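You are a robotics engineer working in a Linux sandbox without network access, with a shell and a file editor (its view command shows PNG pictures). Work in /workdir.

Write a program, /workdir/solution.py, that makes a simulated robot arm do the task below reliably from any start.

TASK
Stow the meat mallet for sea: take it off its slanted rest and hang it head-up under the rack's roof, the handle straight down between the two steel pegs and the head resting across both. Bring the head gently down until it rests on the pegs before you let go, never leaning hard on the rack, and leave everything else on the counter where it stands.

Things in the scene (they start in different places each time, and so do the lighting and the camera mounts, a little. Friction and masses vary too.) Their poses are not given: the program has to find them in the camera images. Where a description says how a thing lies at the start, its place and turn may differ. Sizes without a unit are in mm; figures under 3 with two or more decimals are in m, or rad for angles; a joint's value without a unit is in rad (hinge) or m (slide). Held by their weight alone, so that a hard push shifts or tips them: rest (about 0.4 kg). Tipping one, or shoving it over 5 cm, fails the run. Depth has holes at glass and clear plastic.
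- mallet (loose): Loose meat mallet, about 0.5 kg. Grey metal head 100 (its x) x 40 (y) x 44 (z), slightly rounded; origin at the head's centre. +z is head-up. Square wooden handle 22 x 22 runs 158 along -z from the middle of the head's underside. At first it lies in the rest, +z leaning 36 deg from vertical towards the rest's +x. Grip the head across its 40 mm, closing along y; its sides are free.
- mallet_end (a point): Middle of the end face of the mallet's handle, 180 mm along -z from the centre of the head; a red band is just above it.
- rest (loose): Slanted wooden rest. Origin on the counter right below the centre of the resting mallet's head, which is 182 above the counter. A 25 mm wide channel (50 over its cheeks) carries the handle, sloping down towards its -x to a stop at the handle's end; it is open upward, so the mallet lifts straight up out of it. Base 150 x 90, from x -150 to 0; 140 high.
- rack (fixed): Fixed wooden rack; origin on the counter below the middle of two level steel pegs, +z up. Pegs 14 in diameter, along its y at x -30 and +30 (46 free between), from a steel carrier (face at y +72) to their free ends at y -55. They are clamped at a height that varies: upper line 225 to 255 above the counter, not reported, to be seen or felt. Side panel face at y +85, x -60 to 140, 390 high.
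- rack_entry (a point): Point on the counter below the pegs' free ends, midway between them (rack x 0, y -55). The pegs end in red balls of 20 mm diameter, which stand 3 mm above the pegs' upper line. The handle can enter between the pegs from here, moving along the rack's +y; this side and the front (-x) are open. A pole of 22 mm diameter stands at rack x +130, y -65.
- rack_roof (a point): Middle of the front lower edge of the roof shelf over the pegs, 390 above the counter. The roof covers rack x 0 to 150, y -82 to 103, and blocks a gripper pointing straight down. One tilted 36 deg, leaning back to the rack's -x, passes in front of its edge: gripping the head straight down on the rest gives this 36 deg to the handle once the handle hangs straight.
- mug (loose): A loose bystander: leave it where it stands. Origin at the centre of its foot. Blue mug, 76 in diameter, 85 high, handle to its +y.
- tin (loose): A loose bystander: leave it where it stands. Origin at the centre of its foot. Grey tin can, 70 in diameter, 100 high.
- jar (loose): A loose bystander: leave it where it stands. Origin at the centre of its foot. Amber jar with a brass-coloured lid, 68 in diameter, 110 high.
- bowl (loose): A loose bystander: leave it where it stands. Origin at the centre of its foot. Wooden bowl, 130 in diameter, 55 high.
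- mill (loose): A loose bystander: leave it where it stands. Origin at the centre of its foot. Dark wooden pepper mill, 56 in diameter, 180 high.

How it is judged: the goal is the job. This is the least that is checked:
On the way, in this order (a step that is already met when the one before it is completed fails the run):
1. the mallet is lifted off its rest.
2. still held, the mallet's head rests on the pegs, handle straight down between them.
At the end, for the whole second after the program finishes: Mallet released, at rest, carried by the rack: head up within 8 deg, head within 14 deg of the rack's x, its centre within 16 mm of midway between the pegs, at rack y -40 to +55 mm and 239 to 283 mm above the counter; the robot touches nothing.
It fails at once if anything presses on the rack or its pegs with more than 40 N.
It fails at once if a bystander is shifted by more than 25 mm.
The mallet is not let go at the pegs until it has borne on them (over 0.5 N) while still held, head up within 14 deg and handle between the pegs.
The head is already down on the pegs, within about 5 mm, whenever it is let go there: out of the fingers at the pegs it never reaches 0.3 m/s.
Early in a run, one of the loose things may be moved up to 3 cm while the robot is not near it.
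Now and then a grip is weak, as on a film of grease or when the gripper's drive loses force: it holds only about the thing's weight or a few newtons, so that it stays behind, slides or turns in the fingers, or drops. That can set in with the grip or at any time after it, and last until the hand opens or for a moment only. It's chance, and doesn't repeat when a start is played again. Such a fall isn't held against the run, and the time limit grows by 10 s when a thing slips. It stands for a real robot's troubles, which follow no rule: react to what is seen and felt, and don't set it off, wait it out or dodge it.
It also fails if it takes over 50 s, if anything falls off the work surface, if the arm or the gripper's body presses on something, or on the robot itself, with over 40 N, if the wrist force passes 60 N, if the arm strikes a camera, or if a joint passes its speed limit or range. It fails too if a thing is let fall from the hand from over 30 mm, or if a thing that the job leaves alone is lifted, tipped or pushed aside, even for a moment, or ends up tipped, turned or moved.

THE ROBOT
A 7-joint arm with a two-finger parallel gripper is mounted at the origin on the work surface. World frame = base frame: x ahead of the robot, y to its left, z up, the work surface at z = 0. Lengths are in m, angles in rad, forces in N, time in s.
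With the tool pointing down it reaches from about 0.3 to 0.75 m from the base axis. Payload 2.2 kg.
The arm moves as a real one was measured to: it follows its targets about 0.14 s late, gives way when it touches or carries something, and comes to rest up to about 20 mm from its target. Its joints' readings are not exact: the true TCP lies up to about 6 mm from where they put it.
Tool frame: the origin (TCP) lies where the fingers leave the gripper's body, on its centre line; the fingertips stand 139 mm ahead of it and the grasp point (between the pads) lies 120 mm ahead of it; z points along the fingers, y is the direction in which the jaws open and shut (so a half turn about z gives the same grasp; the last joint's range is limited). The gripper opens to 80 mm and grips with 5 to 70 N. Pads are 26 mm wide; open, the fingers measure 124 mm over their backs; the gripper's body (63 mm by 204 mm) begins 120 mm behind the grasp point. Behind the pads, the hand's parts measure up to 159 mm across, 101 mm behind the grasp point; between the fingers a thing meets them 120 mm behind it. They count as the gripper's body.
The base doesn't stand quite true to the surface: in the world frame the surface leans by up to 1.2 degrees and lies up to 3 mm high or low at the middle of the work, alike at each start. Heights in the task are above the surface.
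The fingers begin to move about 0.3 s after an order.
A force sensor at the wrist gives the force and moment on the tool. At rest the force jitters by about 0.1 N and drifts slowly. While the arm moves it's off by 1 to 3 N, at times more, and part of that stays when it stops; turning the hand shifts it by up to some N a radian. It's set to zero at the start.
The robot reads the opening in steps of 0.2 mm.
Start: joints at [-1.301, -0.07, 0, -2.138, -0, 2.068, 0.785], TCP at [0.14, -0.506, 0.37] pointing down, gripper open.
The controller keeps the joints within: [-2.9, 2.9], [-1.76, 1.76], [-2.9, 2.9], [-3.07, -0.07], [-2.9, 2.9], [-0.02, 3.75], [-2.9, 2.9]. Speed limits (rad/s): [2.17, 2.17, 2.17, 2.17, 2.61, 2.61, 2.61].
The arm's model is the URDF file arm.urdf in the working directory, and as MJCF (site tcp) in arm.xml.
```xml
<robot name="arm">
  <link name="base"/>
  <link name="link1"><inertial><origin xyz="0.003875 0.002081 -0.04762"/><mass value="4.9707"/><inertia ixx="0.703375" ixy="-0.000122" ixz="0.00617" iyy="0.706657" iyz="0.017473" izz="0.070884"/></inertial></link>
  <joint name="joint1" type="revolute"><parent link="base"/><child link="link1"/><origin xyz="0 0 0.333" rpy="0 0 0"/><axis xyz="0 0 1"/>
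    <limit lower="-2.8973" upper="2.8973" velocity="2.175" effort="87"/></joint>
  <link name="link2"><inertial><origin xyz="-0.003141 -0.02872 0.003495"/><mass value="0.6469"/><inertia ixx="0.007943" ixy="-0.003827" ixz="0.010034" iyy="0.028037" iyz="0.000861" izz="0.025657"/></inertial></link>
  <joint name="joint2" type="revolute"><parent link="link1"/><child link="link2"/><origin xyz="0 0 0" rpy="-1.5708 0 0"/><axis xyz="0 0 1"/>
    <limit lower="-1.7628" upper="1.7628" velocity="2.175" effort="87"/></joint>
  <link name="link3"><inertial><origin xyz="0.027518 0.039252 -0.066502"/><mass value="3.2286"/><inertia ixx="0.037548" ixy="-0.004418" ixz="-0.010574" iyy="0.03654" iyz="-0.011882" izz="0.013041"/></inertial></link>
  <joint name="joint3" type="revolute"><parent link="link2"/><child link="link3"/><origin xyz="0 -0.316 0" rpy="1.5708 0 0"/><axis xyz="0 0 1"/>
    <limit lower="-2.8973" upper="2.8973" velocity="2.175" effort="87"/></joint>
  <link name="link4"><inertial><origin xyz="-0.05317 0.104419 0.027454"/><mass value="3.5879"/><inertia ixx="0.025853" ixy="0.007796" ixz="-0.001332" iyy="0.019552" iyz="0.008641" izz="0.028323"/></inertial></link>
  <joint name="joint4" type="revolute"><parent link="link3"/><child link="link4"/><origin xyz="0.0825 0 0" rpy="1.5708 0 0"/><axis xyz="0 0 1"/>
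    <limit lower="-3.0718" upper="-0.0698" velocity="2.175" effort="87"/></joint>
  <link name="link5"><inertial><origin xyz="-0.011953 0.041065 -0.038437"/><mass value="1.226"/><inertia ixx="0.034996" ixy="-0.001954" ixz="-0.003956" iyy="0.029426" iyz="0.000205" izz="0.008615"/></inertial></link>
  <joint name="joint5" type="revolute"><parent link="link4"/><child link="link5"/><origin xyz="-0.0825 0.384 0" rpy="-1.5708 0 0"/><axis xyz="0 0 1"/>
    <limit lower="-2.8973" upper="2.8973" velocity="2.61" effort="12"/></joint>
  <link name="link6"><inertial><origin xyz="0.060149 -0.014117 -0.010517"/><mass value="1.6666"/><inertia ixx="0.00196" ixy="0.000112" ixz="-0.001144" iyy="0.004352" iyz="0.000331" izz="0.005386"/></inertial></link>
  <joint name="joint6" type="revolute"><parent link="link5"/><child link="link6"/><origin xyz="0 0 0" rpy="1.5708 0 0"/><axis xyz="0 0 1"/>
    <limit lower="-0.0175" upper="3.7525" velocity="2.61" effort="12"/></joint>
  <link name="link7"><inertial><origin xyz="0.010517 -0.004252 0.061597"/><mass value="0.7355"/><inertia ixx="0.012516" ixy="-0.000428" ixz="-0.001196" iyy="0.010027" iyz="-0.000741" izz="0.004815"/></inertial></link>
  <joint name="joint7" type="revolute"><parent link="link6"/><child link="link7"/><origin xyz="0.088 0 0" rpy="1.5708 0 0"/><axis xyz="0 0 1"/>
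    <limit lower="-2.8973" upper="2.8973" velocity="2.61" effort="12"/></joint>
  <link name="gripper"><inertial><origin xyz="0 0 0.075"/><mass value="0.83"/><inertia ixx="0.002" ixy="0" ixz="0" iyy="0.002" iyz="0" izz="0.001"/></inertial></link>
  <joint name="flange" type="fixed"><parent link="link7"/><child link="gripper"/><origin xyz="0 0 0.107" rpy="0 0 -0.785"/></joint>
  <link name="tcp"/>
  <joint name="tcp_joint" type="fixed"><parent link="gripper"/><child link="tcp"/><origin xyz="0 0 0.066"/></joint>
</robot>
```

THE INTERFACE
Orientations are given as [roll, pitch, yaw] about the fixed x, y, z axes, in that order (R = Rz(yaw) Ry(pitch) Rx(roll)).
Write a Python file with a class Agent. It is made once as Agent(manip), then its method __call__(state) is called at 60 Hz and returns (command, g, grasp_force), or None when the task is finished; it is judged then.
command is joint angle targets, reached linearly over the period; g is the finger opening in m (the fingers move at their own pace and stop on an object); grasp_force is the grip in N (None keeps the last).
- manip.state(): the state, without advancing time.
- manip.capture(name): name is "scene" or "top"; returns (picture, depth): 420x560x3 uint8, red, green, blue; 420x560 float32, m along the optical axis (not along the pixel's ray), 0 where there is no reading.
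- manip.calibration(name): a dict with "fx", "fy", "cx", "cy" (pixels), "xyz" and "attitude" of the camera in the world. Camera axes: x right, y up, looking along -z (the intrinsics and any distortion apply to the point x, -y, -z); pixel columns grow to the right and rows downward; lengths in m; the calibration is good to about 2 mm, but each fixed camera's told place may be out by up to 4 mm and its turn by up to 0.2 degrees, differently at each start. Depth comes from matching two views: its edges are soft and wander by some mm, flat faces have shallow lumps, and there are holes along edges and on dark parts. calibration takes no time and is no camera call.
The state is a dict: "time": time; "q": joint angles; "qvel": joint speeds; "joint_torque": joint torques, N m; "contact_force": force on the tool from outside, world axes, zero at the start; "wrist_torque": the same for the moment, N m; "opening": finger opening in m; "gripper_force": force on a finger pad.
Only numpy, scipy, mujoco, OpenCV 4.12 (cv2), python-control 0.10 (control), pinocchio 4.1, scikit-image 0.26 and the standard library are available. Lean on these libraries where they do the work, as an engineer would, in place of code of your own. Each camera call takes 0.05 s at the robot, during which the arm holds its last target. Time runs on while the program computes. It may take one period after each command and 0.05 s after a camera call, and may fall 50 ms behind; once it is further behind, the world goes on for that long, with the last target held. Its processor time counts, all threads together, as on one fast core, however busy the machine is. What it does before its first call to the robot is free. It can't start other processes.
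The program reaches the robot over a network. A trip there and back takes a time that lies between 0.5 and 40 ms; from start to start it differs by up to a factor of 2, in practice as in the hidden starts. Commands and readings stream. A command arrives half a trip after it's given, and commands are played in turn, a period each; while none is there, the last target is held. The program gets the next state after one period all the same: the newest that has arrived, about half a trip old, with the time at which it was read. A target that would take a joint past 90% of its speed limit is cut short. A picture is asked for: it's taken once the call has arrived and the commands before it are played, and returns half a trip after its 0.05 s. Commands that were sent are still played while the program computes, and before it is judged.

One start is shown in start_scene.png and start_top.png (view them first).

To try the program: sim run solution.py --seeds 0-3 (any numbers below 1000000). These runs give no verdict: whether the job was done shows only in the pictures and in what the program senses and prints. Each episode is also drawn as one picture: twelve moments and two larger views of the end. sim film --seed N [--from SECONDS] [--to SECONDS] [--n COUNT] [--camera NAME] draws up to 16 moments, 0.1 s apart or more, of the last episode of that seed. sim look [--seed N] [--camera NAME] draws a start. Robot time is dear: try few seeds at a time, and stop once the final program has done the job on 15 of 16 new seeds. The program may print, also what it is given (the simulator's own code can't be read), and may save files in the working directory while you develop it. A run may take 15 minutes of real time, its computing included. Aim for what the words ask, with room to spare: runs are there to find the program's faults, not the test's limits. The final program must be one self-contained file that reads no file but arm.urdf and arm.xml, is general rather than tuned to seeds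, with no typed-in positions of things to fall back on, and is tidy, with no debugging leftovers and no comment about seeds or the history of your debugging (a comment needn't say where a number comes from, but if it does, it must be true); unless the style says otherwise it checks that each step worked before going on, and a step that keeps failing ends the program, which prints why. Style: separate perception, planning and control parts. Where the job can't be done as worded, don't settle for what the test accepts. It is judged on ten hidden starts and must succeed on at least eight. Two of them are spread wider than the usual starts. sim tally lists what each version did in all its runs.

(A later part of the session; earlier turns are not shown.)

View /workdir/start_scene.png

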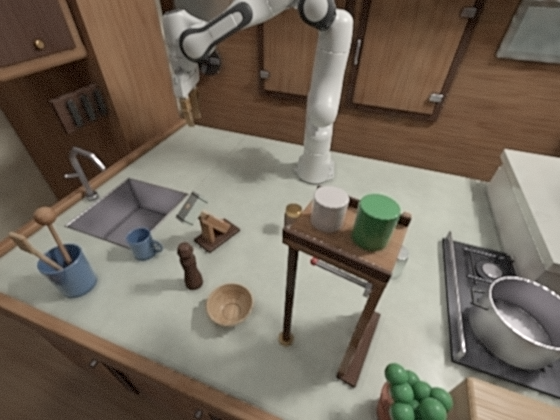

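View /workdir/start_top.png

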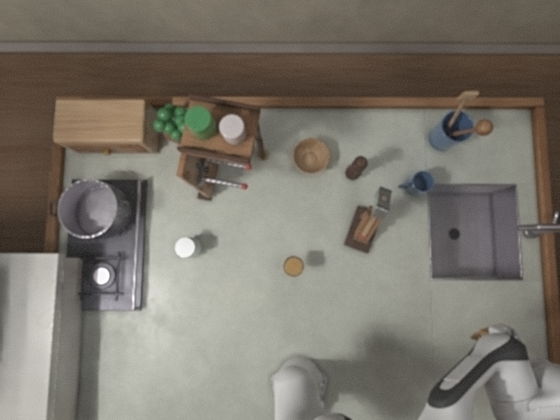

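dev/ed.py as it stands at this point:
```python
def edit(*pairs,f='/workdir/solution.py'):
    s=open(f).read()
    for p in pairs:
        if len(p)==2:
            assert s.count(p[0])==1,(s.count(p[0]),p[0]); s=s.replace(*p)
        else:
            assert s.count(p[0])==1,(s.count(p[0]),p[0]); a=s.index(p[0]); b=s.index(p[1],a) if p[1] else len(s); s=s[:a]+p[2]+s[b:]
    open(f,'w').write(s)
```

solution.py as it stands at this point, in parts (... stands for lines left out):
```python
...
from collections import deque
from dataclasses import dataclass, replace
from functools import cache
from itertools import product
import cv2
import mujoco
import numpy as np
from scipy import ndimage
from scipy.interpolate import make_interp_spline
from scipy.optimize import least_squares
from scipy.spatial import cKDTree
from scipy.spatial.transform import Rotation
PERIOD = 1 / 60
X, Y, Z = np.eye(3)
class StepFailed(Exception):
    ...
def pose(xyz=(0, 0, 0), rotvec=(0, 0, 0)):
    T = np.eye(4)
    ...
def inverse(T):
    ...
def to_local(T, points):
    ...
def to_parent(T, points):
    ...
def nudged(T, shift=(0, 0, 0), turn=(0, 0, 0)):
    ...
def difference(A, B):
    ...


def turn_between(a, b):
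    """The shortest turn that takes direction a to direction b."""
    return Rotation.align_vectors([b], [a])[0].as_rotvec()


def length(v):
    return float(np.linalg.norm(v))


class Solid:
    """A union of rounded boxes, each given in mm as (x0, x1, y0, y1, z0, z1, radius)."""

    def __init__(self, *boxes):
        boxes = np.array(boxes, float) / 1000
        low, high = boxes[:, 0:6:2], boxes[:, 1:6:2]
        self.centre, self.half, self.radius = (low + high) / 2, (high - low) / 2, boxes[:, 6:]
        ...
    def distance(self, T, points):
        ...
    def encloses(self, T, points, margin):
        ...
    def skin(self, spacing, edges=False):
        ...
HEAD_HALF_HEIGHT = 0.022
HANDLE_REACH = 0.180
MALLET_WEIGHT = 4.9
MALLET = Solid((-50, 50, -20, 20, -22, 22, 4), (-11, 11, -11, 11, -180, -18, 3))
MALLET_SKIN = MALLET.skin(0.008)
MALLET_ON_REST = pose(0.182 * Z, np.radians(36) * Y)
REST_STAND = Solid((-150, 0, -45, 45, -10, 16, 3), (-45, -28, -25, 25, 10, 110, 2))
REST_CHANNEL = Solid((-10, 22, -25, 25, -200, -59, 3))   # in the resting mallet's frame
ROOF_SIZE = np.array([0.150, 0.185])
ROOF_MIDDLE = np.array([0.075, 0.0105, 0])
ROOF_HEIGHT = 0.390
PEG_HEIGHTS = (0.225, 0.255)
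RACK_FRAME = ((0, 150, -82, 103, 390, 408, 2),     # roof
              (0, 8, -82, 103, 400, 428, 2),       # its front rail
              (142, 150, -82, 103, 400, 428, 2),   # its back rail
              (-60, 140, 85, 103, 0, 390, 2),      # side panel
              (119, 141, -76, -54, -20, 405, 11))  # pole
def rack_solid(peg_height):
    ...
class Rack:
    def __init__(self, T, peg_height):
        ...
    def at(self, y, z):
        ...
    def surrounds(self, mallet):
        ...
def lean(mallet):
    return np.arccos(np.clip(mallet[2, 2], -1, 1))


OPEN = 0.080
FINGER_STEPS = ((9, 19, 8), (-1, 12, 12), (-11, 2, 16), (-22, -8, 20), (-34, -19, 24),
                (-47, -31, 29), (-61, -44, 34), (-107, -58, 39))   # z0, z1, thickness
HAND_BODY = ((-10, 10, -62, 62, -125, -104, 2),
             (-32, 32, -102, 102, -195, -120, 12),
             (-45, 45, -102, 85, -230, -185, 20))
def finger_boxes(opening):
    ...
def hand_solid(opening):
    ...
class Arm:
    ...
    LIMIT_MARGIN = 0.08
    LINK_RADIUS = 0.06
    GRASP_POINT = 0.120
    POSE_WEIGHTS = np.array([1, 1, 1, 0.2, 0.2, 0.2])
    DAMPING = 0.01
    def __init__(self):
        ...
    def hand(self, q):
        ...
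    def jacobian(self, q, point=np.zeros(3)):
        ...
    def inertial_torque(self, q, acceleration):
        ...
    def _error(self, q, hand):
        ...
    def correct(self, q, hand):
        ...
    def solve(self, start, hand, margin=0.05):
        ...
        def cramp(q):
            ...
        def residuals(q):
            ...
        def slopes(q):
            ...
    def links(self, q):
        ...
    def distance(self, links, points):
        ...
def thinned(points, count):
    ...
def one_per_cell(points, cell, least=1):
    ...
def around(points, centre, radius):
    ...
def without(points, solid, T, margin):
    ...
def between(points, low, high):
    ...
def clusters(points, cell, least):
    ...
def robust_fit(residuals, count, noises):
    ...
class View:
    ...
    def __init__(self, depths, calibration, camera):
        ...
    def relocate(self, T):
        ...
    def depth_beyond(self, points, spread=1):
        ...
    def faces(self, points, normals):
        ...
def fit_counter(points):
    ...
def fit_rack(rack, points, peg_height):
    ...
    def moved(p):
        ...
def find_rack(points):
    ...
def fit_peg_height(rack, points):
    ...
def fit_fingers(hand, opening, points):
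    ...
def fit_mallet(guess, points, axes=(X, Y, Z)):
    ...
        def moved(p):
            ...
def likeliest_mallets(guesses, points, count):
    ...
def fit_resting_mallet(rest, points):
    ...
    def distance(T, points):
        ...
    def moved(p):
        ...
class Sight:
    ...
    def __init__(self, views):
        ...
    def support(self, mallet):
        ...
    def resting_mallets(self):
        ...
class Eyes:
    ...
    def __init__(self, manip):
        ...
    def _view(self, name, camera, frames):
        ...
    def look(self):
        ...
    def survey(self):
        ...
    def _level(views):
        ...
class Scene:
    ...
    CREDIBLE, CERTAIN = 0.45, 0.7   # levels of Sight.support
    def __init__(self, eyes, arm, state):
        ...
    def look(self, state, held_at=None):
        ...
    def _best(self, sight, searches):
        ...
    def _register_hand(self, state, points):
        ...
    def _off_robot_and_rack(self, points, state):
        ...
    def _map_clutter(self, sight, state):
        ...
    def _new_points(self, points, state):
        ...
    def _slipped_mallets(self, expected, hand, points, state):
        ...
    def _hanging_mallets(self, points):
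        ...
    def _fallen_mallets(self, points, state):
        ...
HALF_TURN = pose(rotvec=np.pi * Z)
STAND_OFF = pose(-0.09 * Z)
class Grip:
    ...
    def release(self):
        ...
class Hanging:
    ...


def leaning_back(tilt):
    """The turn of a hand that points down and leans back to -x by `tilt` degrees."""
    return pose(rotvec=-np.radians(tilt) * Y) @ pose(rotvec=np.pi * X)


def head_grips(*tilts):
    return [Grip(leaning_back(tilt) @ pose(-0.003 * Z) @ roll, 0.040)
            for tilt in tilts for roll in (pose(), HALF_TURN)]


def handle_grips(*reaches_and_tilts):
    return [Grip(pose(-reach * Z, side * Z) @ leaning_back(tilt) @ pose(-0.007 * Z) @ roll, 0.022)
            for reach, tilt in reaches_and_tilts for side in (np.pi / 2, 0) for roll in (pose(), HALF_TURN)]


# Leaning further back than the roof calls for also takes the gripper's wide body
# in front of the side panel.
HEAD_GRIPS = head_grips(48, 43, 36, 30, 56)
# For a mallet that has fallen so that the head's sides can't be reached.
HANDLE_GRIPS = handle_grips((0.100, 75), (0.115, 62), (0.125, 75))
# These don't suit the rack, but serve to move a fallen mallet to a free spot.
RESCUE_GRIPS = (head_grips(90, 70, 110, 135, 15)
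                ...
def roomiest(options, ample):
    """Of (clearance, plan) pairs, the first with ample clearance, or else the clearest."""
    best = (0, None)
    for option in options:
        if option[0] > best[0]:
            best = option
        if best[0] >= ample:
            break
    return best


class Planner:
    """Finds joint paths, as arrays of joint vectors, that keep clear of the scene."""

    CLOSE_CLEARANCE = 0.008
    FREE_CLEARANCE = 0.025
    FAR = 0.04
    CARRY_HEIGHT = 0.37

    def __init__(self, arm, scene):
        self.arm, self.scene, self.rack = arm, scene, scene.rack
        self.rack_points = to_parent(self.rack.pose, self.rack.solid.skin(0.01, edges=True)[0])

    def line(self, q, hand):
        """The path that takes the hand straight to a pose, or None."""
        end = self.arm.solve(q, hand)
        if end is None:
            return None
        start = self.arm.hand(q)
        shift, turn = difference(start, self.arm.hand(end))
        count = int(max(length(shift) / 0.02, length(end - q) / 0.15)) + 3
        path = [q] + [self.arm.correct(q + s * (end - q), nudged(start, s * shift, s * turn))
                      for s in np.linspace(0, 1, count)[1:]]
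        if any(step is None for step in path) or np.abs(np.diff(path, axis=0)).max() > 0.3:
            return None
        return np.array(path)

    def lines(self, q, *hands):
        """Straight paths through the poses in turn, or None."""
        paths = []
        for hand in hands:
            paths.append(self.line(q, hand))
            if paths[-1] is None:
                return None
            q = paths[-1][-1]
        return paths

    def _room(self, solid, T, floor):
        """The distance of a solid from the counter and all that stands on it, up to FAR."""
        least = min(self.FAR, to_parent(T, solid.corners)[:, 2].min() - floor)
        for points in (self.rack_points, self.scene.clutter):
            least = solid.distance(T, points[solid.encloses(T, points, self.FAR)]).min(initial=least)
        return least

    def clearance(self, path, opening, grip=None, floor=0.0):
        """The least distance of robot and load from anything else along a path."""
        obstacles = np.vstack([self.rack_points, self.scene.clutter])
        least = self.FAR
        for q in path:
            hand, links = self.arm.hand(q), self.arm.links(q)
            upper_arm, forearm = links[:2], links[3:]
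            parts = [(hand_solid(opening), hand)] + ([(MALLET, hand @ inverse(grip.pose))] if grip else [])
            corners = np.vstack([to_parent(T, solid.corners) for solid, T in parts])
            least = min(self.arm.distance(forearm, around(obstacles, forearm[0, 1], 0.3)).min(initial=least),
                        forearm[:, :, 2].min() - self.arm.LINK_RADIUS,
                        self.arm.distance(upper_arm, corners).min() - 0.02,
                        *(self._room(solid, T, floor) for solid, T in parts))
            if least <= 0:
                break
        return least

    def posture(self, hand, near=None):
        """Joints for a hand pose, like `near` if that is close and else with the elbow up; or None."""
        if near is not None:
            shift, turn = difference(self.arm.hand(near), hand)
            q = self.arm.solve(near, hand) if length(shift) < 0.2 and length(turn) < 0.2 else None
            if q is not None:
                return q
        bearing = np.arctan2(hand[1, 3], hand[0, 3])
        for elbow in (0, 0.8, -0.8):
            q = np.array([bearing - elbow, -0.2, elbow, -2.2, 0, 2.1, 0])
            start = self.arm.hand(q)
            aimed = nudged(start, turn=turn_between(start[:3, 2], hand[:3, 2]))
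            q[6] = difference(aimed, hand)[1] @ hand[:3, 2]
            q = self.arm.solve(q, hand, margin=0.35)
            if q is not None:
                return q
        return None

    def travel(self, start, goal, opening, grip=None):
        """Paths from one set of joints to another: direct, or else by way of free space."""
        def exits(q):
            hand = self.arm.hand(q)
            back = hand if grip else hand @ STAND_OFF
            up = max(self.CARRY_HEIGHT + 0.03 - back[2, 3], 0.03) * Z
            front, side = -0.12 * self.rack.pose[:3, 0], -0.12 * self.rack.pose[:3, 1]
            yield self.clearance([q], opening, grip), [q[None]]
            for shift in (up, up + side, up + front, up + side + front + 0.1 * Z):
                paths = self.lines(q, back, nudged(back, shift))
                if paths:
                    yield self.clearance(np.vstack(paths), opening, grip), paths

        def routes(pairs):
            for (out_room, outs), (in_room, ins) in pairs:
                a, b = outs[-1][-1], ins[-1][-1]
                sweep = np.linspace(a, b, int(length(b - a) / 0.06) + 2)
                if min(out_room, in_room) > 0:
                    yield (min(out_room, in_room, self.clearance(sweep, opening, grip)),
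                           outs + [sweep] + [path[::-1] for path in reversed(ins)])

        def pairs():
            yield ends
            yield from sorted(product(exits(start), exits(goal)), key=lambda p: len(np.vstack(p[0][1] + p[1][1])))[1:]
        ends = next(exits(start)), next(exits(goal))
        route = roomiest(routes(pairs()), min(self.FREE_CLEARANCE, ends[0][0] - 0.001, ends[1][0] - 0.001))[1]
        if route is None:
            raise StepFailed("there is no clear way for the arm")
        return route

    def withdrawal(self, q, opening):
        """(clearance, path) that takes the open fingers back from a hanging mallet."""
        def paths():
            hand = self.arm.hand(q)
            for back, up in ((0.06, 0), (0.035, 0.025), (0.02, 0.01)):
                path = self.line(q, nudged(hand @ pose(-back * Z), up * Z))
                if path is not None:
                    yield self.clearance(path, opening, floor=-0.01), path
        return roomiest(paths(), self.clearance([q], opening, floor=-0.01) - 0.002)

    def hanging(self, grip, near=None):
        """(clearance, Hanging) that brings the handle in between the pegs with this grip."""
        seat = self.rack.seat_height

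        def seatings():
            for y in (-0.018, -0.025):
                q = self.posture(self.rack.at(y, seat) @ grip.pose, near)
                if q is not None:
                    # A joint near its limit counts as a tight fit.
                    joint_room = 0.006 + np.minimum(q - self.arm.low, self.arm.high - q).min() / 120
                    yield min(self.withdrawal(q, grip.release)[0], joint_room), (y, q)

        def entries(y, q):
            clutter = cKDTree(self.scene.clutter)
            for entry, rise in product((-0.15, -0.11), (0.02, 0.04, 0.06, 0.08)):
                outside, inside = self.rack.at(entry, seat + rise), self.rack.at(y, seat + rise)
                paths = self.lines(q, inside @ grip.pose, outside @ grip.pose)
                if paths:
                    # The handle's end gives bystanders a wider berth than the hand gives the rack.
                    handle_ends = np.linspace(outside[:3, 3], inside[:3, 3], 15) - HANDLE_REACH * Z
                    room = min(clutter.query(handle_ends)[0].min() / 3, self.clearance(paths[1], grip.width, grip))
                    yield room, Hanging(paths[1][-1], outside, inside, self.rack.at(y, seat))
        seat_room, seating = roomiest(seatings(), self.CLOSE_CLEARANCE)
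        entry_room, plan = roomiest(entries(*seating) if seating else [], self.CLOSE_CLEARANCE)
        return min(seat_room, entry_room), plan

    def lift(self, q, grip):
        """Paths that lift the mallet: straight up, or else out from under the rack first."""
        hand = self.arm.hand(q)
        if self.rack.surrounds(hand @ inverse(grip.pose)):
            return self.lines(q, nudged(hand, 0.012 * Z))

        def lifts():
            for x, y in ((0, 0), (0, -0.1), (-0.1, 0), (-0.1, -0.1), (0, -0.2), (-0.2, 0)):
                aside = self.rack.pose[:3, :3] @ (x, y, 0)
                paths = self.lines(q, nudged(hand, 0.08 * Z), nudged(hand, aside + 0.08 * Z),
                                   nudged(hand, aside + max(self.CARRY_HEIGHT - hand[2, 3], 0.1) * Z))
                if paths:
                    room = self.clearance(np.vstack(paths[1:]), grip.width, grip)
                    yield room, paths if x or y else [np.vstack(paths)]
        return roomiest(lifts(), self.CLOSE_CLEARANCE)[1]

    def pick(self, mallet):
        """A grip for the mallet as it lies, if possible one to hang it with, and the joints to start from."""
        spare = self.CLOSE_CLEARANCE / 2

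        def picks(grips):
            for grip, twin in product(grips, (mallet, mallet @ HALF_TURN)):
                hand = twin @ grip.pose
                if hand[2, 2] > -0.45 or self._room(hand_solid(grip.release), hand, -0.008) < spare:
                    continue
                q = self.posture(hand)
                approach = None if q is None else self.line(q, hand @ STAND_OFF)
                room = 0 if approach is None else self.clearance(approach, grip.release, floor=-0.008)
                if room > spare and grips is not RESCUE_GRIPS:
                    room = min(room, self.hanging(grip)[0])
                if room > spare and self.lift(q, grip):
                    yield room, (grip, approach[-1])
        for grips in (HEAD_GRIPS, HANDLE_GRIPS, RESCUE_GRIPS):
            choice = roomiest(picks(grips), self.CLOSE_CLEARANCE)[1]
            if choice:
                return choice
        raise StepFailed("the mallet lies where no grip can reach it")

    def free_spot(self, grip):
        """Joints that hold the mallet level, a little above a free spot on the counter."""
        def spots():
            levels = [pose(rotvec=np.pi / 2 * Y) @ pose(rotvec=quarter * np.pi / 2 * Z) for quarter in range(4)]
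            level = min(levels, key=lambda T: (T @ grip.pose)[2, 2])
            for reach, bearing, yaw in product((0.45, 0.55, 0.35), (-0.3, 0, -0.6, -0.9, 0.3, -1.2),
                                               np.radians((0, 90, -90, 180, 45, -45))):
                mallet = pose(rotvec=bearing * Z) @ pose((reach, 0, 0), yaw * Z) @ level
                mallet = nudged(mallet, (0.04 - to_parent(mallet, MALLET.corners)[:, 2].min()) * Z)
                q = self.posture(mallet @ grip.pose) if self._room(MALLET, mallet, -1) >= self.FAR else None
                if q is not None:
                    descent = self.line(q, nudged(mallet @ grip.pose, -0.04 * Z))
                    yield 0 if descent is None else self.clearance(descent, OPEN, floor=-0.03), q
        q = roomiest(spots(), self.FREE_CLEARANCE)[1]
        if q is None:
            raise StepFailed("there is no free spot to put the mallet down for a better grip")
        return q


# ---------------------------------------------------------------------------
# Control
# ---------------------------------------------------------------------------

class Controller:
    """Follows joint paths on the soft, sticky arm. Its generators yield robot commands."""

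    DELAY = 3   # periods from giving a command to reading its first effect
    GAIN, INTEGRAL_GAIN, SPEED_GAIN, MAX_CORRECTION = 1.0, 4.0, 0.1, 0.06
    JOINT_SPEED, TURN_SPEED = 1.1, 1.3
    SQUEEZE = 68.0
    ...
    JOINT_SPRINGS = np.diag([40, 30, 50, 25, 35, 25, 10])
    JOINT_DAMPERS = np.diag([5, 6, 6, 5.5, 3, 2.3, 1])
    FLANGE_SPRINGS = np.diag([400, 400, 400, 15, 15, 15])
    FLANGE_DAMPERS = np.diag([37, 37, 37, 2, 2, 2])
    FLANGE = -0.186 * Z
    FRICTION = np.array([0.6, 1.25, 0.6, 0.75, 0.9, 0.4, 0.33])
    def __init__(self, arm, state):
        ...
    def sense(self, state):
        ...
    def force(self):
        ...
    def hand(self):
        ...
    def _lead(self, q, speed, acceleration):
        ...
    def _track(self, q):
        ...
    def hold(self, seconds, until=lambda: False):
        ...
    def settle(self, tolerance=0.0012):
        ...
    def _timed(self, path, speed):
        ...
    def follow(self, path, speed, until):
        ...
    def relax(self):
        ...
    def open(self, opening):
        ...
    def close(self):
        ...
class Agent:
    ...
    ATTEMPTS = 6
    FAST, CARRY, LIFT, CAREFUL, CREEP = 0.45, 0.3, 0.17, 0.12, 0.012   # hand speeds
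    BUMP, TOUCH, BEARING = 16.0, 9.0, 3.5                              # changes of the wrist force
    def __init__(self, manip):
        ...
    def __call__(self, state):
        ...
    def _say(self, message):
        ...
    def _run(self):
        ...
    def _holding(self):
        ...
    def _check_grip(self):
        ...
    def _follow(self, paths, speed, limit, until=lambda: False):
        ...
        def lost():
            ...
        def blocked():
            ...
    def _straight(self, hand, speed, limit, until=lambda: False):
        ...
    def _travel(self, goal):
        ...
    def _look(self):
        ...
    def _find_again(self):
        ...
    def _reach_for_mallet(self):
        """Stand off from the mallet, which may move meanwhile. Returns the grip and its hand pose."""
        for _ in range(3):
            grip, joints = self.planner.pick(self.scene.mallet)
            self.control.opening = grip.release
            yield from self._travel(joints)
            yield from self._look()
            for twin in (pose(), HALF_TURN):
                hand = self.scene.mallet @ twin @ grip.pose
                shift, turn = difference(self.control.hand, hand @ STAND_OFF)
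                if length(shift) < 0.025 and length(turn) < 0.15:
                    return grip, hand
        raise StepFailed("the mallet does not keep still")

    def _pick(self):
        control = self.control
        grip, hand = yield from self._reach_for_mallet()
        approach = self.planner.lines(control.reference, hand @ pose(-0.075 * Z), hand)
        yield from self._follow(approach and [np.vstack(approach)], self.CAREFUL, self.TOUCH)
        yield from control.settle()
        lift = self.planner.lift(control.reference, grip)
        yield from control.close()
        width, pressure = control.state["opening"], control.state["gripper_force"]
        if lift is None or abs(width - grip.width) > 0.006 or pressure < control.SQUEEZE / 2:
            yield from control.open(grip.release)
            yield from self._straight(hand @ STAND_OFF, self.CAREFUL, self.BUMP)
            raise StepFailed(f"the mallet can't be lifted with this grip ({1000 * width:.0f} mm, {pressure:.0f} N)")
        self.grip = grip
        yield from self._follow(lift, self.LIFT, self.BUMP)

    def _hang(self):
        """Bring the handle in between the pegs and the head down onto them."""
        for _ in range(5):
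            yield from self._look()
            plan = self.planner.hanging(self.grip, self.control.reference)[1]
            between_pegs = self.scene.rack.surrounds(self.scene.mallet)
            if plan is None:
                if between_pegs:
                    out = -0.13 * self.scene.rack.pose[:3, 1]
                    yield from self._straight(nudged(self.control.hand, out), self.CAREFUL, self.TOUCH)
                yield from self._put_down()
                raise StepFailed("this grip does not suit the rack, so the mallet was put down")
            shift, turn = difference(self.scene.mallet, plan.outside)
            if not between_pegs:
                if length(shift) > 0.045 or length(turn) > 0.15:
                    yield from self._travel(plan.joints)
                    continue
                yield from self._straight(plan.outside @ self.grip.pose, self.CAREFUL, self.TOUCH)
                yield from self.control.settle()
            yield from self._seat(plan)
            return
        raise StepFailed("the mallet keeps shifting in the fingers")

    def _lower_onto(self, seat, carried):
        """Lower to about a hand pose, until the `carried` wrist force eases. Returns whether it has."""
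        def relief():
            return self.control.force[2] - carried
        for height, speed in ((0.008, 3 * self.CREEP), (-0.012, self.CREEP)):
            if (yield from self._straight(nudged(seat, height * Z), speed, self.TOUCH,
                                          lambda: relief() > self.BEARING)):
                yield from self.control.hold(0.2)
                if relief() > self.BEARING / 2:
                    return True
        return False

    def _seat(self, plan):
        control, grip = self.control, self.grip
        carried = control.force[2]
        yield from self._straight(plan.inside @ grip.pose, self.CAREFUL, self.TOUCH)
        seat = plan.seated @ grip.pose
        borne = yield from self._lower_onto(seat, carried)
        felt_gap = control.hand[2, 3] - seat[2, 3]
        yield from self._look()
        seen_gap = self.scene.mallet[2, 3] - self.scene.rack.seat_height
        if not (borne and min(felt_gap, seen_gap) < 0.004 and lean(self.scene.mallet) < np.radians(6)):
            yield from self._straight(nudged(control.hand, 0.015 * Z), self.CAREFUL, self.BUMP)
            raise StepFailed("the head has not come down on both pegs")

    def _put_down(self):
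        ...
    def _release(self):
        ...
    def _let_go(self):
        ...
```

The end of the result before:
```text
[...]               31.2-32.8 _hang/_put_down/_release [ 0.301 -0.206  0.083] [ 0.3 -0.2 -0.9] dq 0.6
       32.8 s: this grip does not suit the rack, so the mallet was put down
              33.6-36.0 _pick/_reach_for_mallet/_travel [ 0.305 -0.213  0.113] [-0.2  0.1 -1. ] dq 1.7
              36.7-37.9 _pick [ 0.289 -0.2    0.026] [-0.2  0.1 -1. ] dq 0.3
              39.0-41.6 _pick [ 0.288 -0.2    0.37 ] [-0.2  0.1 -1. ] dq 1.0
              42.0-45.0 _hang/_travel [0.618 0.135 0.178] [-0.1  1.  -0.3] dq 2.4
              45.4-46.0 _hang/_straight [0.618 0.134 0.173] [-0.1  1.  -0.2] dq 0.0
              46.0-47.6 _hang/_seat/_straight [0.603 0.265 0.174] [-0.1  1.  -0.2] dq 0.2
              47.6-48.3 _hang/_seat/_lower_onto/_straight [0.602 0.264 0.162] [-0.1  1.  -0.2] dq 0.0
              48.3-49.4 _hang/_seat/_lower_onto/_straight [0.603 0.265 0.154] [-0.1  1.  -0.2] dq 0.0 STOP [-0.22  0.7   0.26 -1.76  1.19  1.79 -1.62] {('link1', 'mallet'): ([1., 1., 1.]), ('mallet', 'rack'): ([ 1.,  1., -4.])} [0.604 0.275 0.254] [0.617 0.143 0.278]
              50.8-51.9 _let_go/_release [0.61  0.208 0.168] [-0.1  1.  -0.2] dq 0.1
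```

```bash
cd /workdir/dev; python - <<'E'
from ed import edit
edit(
("(-45, 45, -102, 85, -230, -185, 20))","(-22, 22, -102, 102, -228, -185, 15),\n             (-45, 45, -45, 45, -290, -175, 30))"),
('def head_grips','# Leaning further','''def head_grips(*tilts):
    return [Grip(leaning_back(tilt) @ pose(-0.003 * Z), 0.040) for tilt in tilts]


def handle_grips(*reaches_and_tilts):
    return [Grip(pose(-reach * Z, side * Z) @ leaning_back(tilt) @ pose(-0.005 * Z), 0.022)
            for reach, tilt in reaches_and_tilts for side in (np.pi / 2, 0)]


'''),
("        if option[0] > best[0]:","        if option[0] > best[0] + 0.0005:"),
("    def pick(self, mallet):","    def pick(self, start, mallet):"),
('''        def picks(grips):
            for grip, twin in product(grips, (mallet, mallet @ HALF_TURN)):
                hand = twin @ grip.pose
''','''        def variants(grips):
            """Mallet and hand each look the same after a half turn; the shorter wrist turn comes first."""
            jaws = self.arm.hand(start)[:3, 1]
            for grip, twin in product(grips, (mallet, mallet @ HALF_TURN)):
                for T in sorted((grip.pose, grip.pose @ HALF_TURN), key=lambda T: -(twin @ T)[:3, 1] @ jaws):
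                    yield replace(grip, pose=T), twin @ T

        def picks(grips):
            for grip, hand in variants(grips):
'''),
("            jaws = self.arm.hand(start)[:3, 1]\n",""),
('''        spare = self.CLOSE_CLEARANCE / 2

''','''        now = self.arm.hand(start)
        jaws = nudged(now, turn=(bearing(mallet) - bearing(now)) * Z)[:3, 1]

'''),
("hand, -0.008) < spare:","hand, -0.008) < self.LEAST_CLEARANCE:"),
("if room > spare and grips","if room > self.LEAST_CLEARANCE and grips"),("if room > spare and self.lift","if room > self.LEAST_CLEARANCE and self.lift"),
("    CLOSE_CLEARANCE = 0.008\n","    LEAST_CLEARANCE = 0.004\n    CLOSE_CLEARANCE = 0.008\n"),
("        bearing = np.arctan2(hand[1, 3], hand[0, 3])\n",""),("[bearing - elbow,","[bearing(hand) - elbow,"),
("for reach, bearing, yaw in","for reach, heading, yaw in"),("pose(rotvec=bearing * Z)","pose(rotvec=heading * Z)"),
("def length(v):",'''def bearing(T):
    """The direction in which a pose lies from the robot's base."""
    return np.arctan2(T[1, 3], T[0, 3])


def length(v):'''),
("max(self.CARRY_HEIGHT - hand[2, 3], 0.1) * Z","np.clip(self.CARRY_HEIGHT - hand[2, 3], 0.1, 0.19) * Z"),
("JOINT_SPEED, TURN_SPEED = 1.1, 1.3","JOINT_SPEED, TURN_SPEED = 1.3, 1.5"),
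('    def _pick(self):','        lift = self.planner','''    def _approach(self, hand):
        """Bring the fingers around the mallet; close to the counter, feel the last of the way."""
        control = self.control
        low = hand[2, 3] < 0.04
        first_stop = nudged(hand, 0.012 * low * Z)
        paths = self.planner.lines(control.reference, first_stop @ pose(-0.075 * Z), first_stop)
        yield from self._follow(paths and [np.vstack(paths)], self.CAREFUL, self.TOUCH)
        free = control.force[2]
        if low and (yield from self._straight(hand, 2 * self.CREEP, self.TOUCH,
                                              lambda: control.force[2] > free + self.BEARING)):
            yield from self._straight(nudged(control.hand, 0.002 * Z), 2 * self.CREEP, self.BUMP)
        yield from control.settle()

    def _pick(self):
        control = self.control
        grip, hand = yield from self._reach_for_mallet()
        yield from self._approach(hand)
'''),
("self.planner.pick(self.scene.mallet)","self.planner.pick(self.control.reference, self.scene.mallet)"),
('            plan = self.planner.hanging','            yield from self._seat(plan)','''            room, plan = self.planner.hanging(self.grip, control.reference)
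            between_pegs = rack.surrounds(self.scene.mallet)
            at_entry = plan is not None and alike(self.scene.mallet, plan.outside, 0.045)
            if plan is None or (room < self.planner.LEAST_CLEARANCE and not (between_pegs or at_entry)):
                if between_pegs:
                    yield from self._straight(nudged(control.hand, -0.13 * rack.pose[:3, 1]), self.CAREFUL, self.TOUCH)
                yield from self._put_down()
                raise StepFailed("this grip does not suit the rack, so the mallet was put down")
            if at_entry:
                yield from self._straight(plan.outside @ self.grip.pose, self.CAREFUL, self.TOUCH)
                yield from control.settle()
            elif not between_pegs:
                yield from self._travel(plan.joints)
                continue
'''),
('''down onto them."""
''','''down onto them."""
        control, rack = self.control, self.scene.rack
'''),
('''                shift, turn = difference(self.control.hand, hand @ STAND_OFF)
                if length(shift) < 0.025 and length(turn) < 0.15:
''','''                if alike(self.control.hand, hand @ STAND_OFF, 0.025):
'''),
('''        if near is not None:
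            shift, turn = difference(self.arm.hand(near), hand)
            q = self.arm.solve(near, hand) if length(shift) < 0.2 and length(turn) < 0.2 else None
''','''        if near is not None and alike(self.arm.hand(near), hand, 0.2):
            q = self.arm.solve(near, hand)
'''),
("class Solid:",'''def alike(A, B, distance):
    """Whether two poses are turned much the same way and lie within a distance of each other."""
    shift, turn = difference(A, B)
    return length(shift) < distance and length(turn) < 0.15


class Solid:'''),
)
E
cd ..; cat > dev/filt.py <<'E'
import sys,re
for b in re.split(r'(?m)^(?=OK  |FAIL)',sys.stdin.read()):
    if not b: continue
    L=b.replace('array','').splitlines(); h=re.sub(r' rack \[.*moved','',L[0])
    bad=h[:4]=='FAIL' or 'link1' in h or any(int(x)>30 for x in re.findall(r"': (\d+)",h))
    print(h[:200] if bad else h[:21],end='\n' if bad else ' | ')
    if bad:
        for l in L[1:]:
            if 'STOP' in l and '_lower_onto' not in l or ' s:' in l or 'lies' in l or 'File' in l or 'Error' in l: print(l[:290])
E
HOOK=dev/hook.py python dev/mock.py 'range(48)' 1 drop > data/out.txt; python dev/filt.py < data/out.txt
```

```text
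OK   seed 0 T 17.3 cp | OK   seed 1 T 26.5 cp | FAIL seed 2 T 24.6 cpu 13.1 pos [   5. -331.   32.] rest 0 by 0 v 0.83 {'mallet-world': 2, 'mallet-rest': 3} slip@2.4 x0.50 99.0s
              8.3-8.7 _hang/_travel [ 0.548 -0.118  0.373] [ 0. -0. -1.] dq 0.8 STOP [-0.22 -0.02 -0.   -1.77  0.    1.75  1.07] {('mallet', 'rest'): ([  3.,  -2., -20.])} [ 0.552 -0.121  0.174] [ 0.548 -0.119  0.366]
        8.7 s: the mallet has slipped out of the fingers
               lies [ 0.572 -0.13   0.032] up [ 0.21 -0.   -0.98]
       10.9 s: the mallet lies where no grip can reach it
FAIL seed 3 T 17.9 cpu 3.6 pos [-4. 60. 20.] rest 0 by 0 v 1.09 {'mallet-world': 5} slip@5.4 x0.50 99.0s
              11.4-11.8 _hang/_seat/_straight [0.501 0.061 0.292] [ 0.6  0.1 -0.8] dq 0.4 STOP [ 0.24 -0.55 -0.14 -2.77 -0.21  2.87  0.94] {('mallet', 'world'): ([ 0., -0., -4.])} [0.503 0.072 0.18 ] [0.51  0.034 0.284]
       11.8 s: the mallet has slipped out of the fingers
               lies [0.477 0.247 0.02 ] up [-0. -1.  0.]
       14.0 s: the mallet lies where no grip can reach it
FAIL seed 4 T 28.2 cpu 3.1 pos [ -4. -78. 180.] rest 0 by 0 v 1.29 {'mallet-world': 27, 'mallet-rack': 24} slip@6.7 x0.50 99.0s
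              12.0-12.9 _hang/_seat/_straight [0.68  0.157 0.277] [ 0.7  0.1 -0.7] dq 0.6 STOP [ 1.23  0.17 -0.88 -2.21  1.18  3.18 -0.18] {('mallet', 'world'): ([-0., -0., -4.])} [0.682 0.151 0.18 ] [0.698 0.089 0.27 ]
       12.9 s: the mallet has slipped out of the fingers
               lies [0.681 0.147 0.18 ] up [-0.    0.04  1.  ]
              24.0-24.4 _pick [0.683 0.153 0.077] [-0.1  0.9 -0.5] dq 0.1 STOP [-0.39  0.96  0.36 -1.37  0.77  1.85 -1.44] {('link1', 'mallet'): ([-3., -2., 26.]), ('mallet', 'rack'): ([-3., -2., 21.])} [0.68  0.155 0.189] [0.681 0.157 0.18 ]
       25.0 s: the hand has met something and backed off
       25.6 s: there is no clear way for the arm
OK   seed 5 T 16.3 cp | OK   seed 6 T 17.4 cp | OK   seed 7 T 51.4 cp | OK   seed 8 T 17.8 cp | OK   seed 9 T 16.4 cp | FAIL seed 10 T 21.9 cpu 2.8 pos [-2.14500e+03  1.67000e+02 -5.00106e+05] rest 0 by 0 v 1.08 {} slip@5.8 x0.50 99.0s
       12.1 s: the mallet has slipped out of the fingers
               lies [0.956 0.071 0.016] up [ 0.16  0.02 -0.99]
       16.7 s: the mallet is not to be seen
OK   seed 11 T 15.7 c | OK   seed 12 T 55.4 cpu 3.9 pos [ -0. -18. 252.] rest 0 by 0 v 1.30 {'mallet-world': 20, 'link1-world': 9, 'mallet-rack': 5} slip@4.1 x0.50 99.0s
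              10.1-12.2 _hang/_travel [ 0.495 -0.068  0.224] [ 0.  -0.6 -0.8] dq 2.9 STOP [-0.97 -0.12  1.12 -2.29 -0.65  2.05 -1.88] {('mallet', 'rest'): ([-1., -1., -2.])} [ 0.536 -0.113  0.094] [ 0.521 -0.245  0.364]
       12.2 s: the mallet has slipped out of the fingers
               lies [ 0.632 -0.142  0.022] up [-0.  0. -1.]
       34.7 s: this grip does not suit the rack, so the mallet was put down
FAIL seed 13 T 23.4 cpu 3.9 pos [ 1.61200e+03 -3.29000e+02 -5.90548e+05] rest 0 by 0 v 1.07 {} slip@6.3 x0.50 99.0s
              12.0-12.6 _hang/_seat/_straight [0.665 0.182 0.284] [ 0.7  0.1 -0.7] dq 0.3 STOP [ 0.36  0.06 -0.2  -2.23 -1.17  3.12  1.99] {('mallet', 'world'): ([-1., -0., -5.])} [0.678 0.181 0.177] [0.666 0.134 0.274]
       12.6 s: the mallet has slipped out of the fingers
               lies [0.922 0.171 0.028] up [ 0.66 -0.19 -0.73]
       17.6 s: the mallet is not to be seen
       20.1 s: the mallet lies where no grip can reach it
FAIL seed 14 T 24.3 cpu 12.5 pos [ -92. -359.   31.] rest 0 by 10199 v 1.00 {'mallet-world': 2, 'mallet-rest': 3} slip@2.8 x0.50 99.0s
              7.8-8.5 _hang/_travel [ 0.577 -0.152  0.376] [ 0.3 -0.1 -1. ] dq 0.9 STOP [-0.18 -0.15 -0.09 -2.    0.01  2.16  0.47] {} [ 0.569 -0.16   0.19 ] [ 0.553 -0.161  0.369]
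        8.5 s: the mallet has slipped out of the fingers
               lies [ 0.582 -0.157  0.031] up [ 0.19 -0.01 -0.98]
       10.8 s: the mallet lies where no grip can reach it
OK   seed 15 T 41.8 cpu 6.0 pos [  1. -19. 248.] rest 0 by 10 v 1.09 {'mallet-world': 11, 'by2-link1': 53, 'mallet-rack': 6} slip@2.7 x0.50 99.0s
              7.7-8.4 _hang/_travel [ 0.558 -0.262  0.361] [ 0.2 -0.2 -1. ] dq 2.1 STOP [-0.39 -0.05 -0.02 -1.9  -0.08  2.11  0.49] {} [ 0.555 -0.268  0.193] [ 0.544 -0.261  0.369]
        8.4 s: the mallet has slipped out of the fingers
               lies [ 0.684 -0.266  0.054] up [0.97 0.   0.24]
              12.7-13.4 _pick/_approach [ 0.672 -0.265  0.088] [ 0.3  0.  -0.9] dq 0.2 STOP [-0.53  0.52  0.14 -1.88  0.18  2.71  0.23] {('mallet', 'world'): ([ 0., -0., -6.]), ('by2', 'link1'): ([-23., -19.,  27.])} [ 0.684 -0.266  0.054] [ 0.685 -0.265  0.054]
              17.3-18.2 _pick/_approach [ 0.675 -0.266  0.081] [ 0.3  0.  -0.9] dq 0.2 STOP [-0.53  0.54  0.14 -1.87  0.19  2.72  0.23] {('mallet', 'world'): ([-0.,  0., -6.]), ('by2', 'link1'): ([-30., -23.,  35.])} [ 0.684 -0.266  0.054] [ 0.685 -0.265  0.054]
              22.1-23.0 _pick/_approach [ 0.678 -0.265  0.076] [ 0.3  0.  -0.9] dq 0.2 STOP [-0.54  0.56  0.15 -1.85  0.21  2.71  0.23] {('mallet', 'world'): ([ 0., -0., -6.]), ('by2', 'link1'): ([-33., -21.,  35.])} [ 0.684 -0.266  0.054] [ 0.685 -0.264  0.054]
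       14.4 s: the hand has met something and backed off
OK   seed 16 T 27.8 c | OK   seed 17 T 32.2 c | OK   seed 18 T 53.8 c | OK   seed 19 T 37.6 c | FAIL seed 20 T 17.8 cpu 2.1 pos [ 178. -127.   20.] rest 0 by 0 v 1.08 {'mallet-world': 42} slip@6.6 x0.50 99.0s
              11.7-12.4 _hang/_seat/_straight [0.52  0.125 0.289] [ 0.7 -0.1 -0.7] dq 0.2 STOP [ 0.16 -0.45  0.05 -2.7  -1.27  2.88  2.3 ] {('mallet', 'world'): ([-0.,  0., -4.])} [0.519 0.122 0.18 ] [0.498 0.075 0.284]
       12.4 s: the mallet has slipped out of the fingers
               lies [0.688 0.07  0.023] up [ 0.    0.99 -0.17]
       14.5 s: the mallet lies where no grip can reach it
OK   seed 21 T 55.1 c | OK   seed 22 T 17.3 c | OK   seed 23 T 16.1 c | OK   seed 24 T 45.4 c | OK   seed 25 T 50.2 c | FAIL seed 26 T 60.0 cpu 5.9 pos [-123. -385.  390.] rest 0 by 0 v 1.34 {'by1-mallet': 7, 'mallet-rack': 23, 'mallet-world': 78, 'link1-world': 36} slip@6.1 x0.50 99.0s
              11.3-11.9 _hang/_seat/_straight [0.56  0.083 0.295] [ 0.7 -0.1 -0.7] dq 0.2 STOP [ 0.14 -0.34 -0.03 -2.59 -1.28  2.92  2.23] {('mallet', 'world'): ([-0.,  0., -5.])} [0.561 0.078 0.18 ] [0.541 0.038 0.287]
       11.9 s: the mallet has slipped out of the fingers
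               lies [0.714 0.063 0.102] up [-0.98 -0.17 -0.04]
       14.1 s: the mallet lies where no grip can reach it
       44.2 s: this grip does not suit the rack, so the mallet was put down
              45.1-45.9 _pick/_reach_for_mallet/_travel [ 0.294 -0.319  0.084] [ 0.   0.6 -0.8] dq 1.9 STOP [-1.05  0.36  0.01 -2.06  0.36  1.83 -1.43] {('mallet', 'world'): ([ 17.,  36., -67.]), ('link1', 'mallet'): ([ 21.,  44., -39.])} [ 0.37  -0.248  0.053] [ 0.373 -0.244  0.05 ]
       46.8 s: the hand has met something and backed off
              53.9-54.6 _pick/_approach/_straight [ 0.284 -0.163  0.024] [-0.2  0.  -1. ] dq 0.0 STOP [-0.49  0.    0.01 -2.72 -0.16  2.49  0.53] {('link1', 'world'): ([  2.,  -5., -35.]), ('mallet', 'world'): ([ 0.,  0., -6.])} [ 0.382 -0.172  0.02 ] [ 0.382 -0.172  0.02 ]
OK   seed 27 T 30.4 c | OK   seed 28 T 17.3 c | OK   seed 29 T 54.3 c | OK   seed 30 T 54.6 c | FAIL seed 31 T 17.7 cpu 2.3 pos [-219.   65.   30.] rest 0 by 0 v 1.10 {'mallet-world': 29, 'by4-mallet': 1} slip@6.5 x0.50 99.0s
              11.8-12.4 _hang/_straight [0.672 0.013 0.299] [ 0.7  0.1 -0.7] dq 0.5 STOP [ 1.16 -0.1  -1.21 -2.42 -0.32  3.23  0.95] {('by1', 'mallet'): ([-0.,  0.,  5.])} [0.665 0.019 0.235] [0.666 0.01  0.303]
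       12.4 s: the mallet has slipped out of the fingers
               lies [0.519 0.144 0.067] up [0.88 0.37 0.29]
       14.5 s: the mallet lies where no grip can reach it
OK   seed 32 T 55.7 c | FAIL seed 33 T 15.2 cpu 2.3 pos [  83. -126.   20.] rest 0 by 0 v 1.11 {'mallet-world': 6} slip@3.7 x0.50 99.0s
              7.7-9.4 _hang/_travel [ 0.652 -0.083  0.344] [ 0.7 -0.3 -0.6] dq 1.8 STOP [ 0.01 -0.14 -0.18 -2.32 -1.08  2.95  1.62] {('mallet', 'world'): ([  -1.,  -24., -165.])} [ 0.652 -0.113  0.176] [ 0.549 -0.211  0.366]
        9.4 s: the mallet has slipped out of the fingers
               lies [0.665 0.13  0.02 ] up [-0.  1.  0.]
       11.7 s: the mallet lies where no grip can reach it
OK   seed 34 T 17.5 c | FAIL seed 35 T 25.4 cpu 14.5 pos [-126. -515.   32.] rest 0 by 0 v 0.81 {'mallet-world': 3, 'mallet-rest': 3} slip@2.0 x0.50 99.0s
        7.0 s: the mallet is not to be seen
               lies [ 0.506 -0.306  0.032] up [ 0.22 -0.   -0.98]
        9.7 s: the mallet lies where no grip can reach it
FAIL seed 36 T 43.1 cpu 8.2 pos [-215. -442.   50.] rest 3 by 0 v 1.33 {'mallet-world': 10, 'mallet-rest': 8, 'link1-rest': 75} slip@0.8 x0.50 99.0s
              6.6-7.6 _pick [ 0.558 -0.169  0.298] [ 0.1 -0.  -1. ] dq 0.5 STOP [-0.3  -0.03 -0.   -2.    0.02  2.1   0.63] {('mallet', 'rest'): ([ 1., -0., -2.])} [ 0.571 -0.176  0.155] [ 0.557 -0.17   0.182]
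        7.6 s: the mallet has slipped out of the fingers
               lies [ 0.591 -0.185  0.032] up [ 0.2   0.01 -0.98]
        9.7 s: the mallet lies where no grip can reach it
              15.8-16.3 _pick/_approach [ 0.552 -0.19   0.166] [ 0.8  0.  -0.6] dq 0.3 STOP [-0.01 -0.   -0.37 -2.49  2.26  2.73 -1.72] {('link1', 'rest'): ([  3.,   2., -11.]), ('mallet', 'rest'): ([-1.,  0., -3.])} [ 0.592 -0.186  0.031] [ 0.589 -0.183  0.032]
              19.7-20.6 _pick/_approach [ 0.584 -0.188  0.133] [ 0.8  0.  -0.6] dq 0.3 STOP [-0.01  0.16 -0.36 -2.4   2.3   2.66 -1.73] {('mallet', 'world'): ([ 1., -1., -3.]), ('link1', 'rest'): ([  7.,  -3., -75.]), ('mallet', 'rest'): ([-0., -0., -0.])} [ 0.593 -0.186  0.031] [ 0.591 -0
              24.3-24.7 _pick/_approach [ 0.536 -0.186  0.166] [ 0.8  0.  -0.6] dq 0.3 STOP [ 0.01 -0.04 -0.4  -2.54  2.26  2.74 -1.73] {('mallet', 'world'): ([ 1., -1., -2.]), ('link1', 'rest'): ([  4.,   2., -10.]), ('mallet', 'rest'): ([-2.,  1., -2.])} [ 0.592 -0.186  0.031] [ 0.59  -0
       17.0 s: the hand has met something and backed off
       42.9 s: this grip does not suit the rack, so the mallet was put down
FAIL seed 37 T 25.3 cpu 4.6 pos [ -13. -154.   20.] rest 0 by 0 v 1.30 {'mallet-world': 10, 'by3-mallet': 2} slip@3.8 x0.50 99.0s
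              8.2-10.1 _hang/_travel [ 0.61  -0.072  0.338] [ 0.5 -0.4 -0.8] dq 2.3 STOP [ 0.07 -0.21 -0.09 -2.32 -0.83  2.56  1.56] {('mallet', 'world'): ([ -2.,  -5., -24.])} [ 0.606 -0.106  0.173] [ 0.513 -0.186  0.365]
       10.1 s: the mallet has slipped out of the fingers
               lies [0.579 0.106 0.02 ] up [-0.  1.  0.]
       20.1 s: the mallet can't be lifted with this grip (22 mm, 68 N)
       20.9 s: the mallet lies where no grip can reach it
OK   seed 38 T 15.9 cpu 1.1 pos [  1. -20. 266.] rest 0 by 0 v 1.11 {'mallet-rest': 12, 'mallet-rack': 37} slip@7.0 x0.50 99.0s
OK   seed 39 T 56.6 cpu 3.7 pos [  0. -18. 256.] rest 0 by 0 v 1.35 {'mallet-world': 13, 'link1-world': 13, 'mallet-rack': 7} slip@5.9 x0.50 99.0s
              11.5-11.8 _hang/_straight [0.553 0.091 0.282] [ 0.7 -0.1 -0.7] dq 0.0 STOP [ 0.19 -0.32 -0.08 -2.59 -1.41  2.93  2.36] {('mallet', 'world'): ([-0.,  0., -5.])} [0.557 0.092 0.18 ] [0.551 0.089 0.276]
       11.8 s: the mallet has slipped out of the fingers
               lies [0.808 0.05  0.022] up [-0.  0. -1.]
       35.3 s: this grip does not suit the rack, so the mallet was put down
              39.8-40.5 _pick/_approach/_straight [ 0.312 -0.331  0.025] [-0.1 -0.2 -1. ] dq 0.0 STOP [-0.63  0.17 -0.12 -2.55 -0.57  2.71 -0.41] {('link1', 'world'): ([  3.,  -4., -11.]), ('mallet', 'world'): ([-0., -0., -6.])} [ 0.368 -0.25   0.02 ] [ 0.367 -0.249  0.02 ]
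OK   seed 40 T 17.3 c | OK   seed 41 T 27.2 c | FAIL seed 42 T 22.2 cpu 4.1 pos [-1.44800e+03 -9.10000e+01 -6.46038e+05] rest 0 by 0 v 1.27 {} slip@4.9 x0.50 99.0s
              10.4-10.9 _hang/_straight [0.654 0.07  0.294] [ 0.7  0.1 -0.7] dq 0.1 STOP [ 0.86 -0.08 -0.84 -2.46 -0.45  3.26  1.11] {('mallet', 'world'): ([-0.,  0., -4.])} [0.655 0.074 0.18 ] [0.652 0.068 0.288]
       10.9 s: the mallet has slipped out of the fingers
               lies [0.923 0.112 0.025] up [ 0.54  0.08 -0.84]
       15.6 s: the mallet is not to be seen
OK   seed 43 T 34.4 c | FAIL seed 44 T 19.2 cpu 2.9 pos [-176. -118.   22.] rest 0 by 23 v 1.10 {'mallet-world': 5} slip@5.6 x0.50 99.0s
              12.7-13.5 _hang/_seat/_straight [0.49  0.116 0.319] [ 0.7 -0.  -0.7] dq 0.4 STOP [ 0.14 -0.61  0.11 -2.79 -0.51  2.87  1.51] {} [0.493 0.107 0.194] [0.493 0.043 0.316]
       13.5 s: the mallet has slipped out of the fingers
               lies [0.316 0.08  0.022] up [-0. -0. -1.]
       15.8 s: the mallet lies where no grip can reach it
OK   seed 45 T 16.0 c | FAIL seed 46 T 16.8 cpu 2.6 pos [ 205. -192.   20.] rest 0 by 1 v 1.09 {'mallet-world': 53, 'by1-mallet': 4} slip@5.3 x0.50 99.0s
              9.9-11.0 _hang/_travel [0.648 0.013 0.296] [ 0.7 -0.1 -0.7] dq 0.5 STOP [ 0.11 -0.07 -0.21 -2.37 -1.18  3.15  1.95] {('mallet', 'world'): ([-0.,  0., -4.])} [0.653 0.012 0.18 ] [ 0.59  -0.279  0.369]
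       11.0 s: the mallet has slipped out of the fingers
               lies [0.805 0.015 0.058] up [-0.87  0.28 -0.4 ]
       13.4 s: the mallet lies where no grip can reach it
FAIL seed 47 T 17.4 cpu 3.6 pos [ 246. -114.   22.] rest 0 by 0 v 1.09 {'mallet-world': 5} slip@4.3 x0.50 99.0s
              8.3-10.5 _hang/_travel [0.624 0.117 0.28 ] [ 0.8 -0.  -0.7] dq 1.4 STOP [ 0.26 -0.1  -0.17 -2.37 -1.42  3.05  2.26] {('mallet', 'world'): ([-0., -0., -4.])} [0.627 0.116 0.179] [ 0.595 -0.222  0.364]
       10.5 s: the mallet has slipped out of the fingers
               lies [0.87  0.154 0.022] up [-0. -0. -1.]
       12.9 s: the mallet lies where no grip can reach it
```

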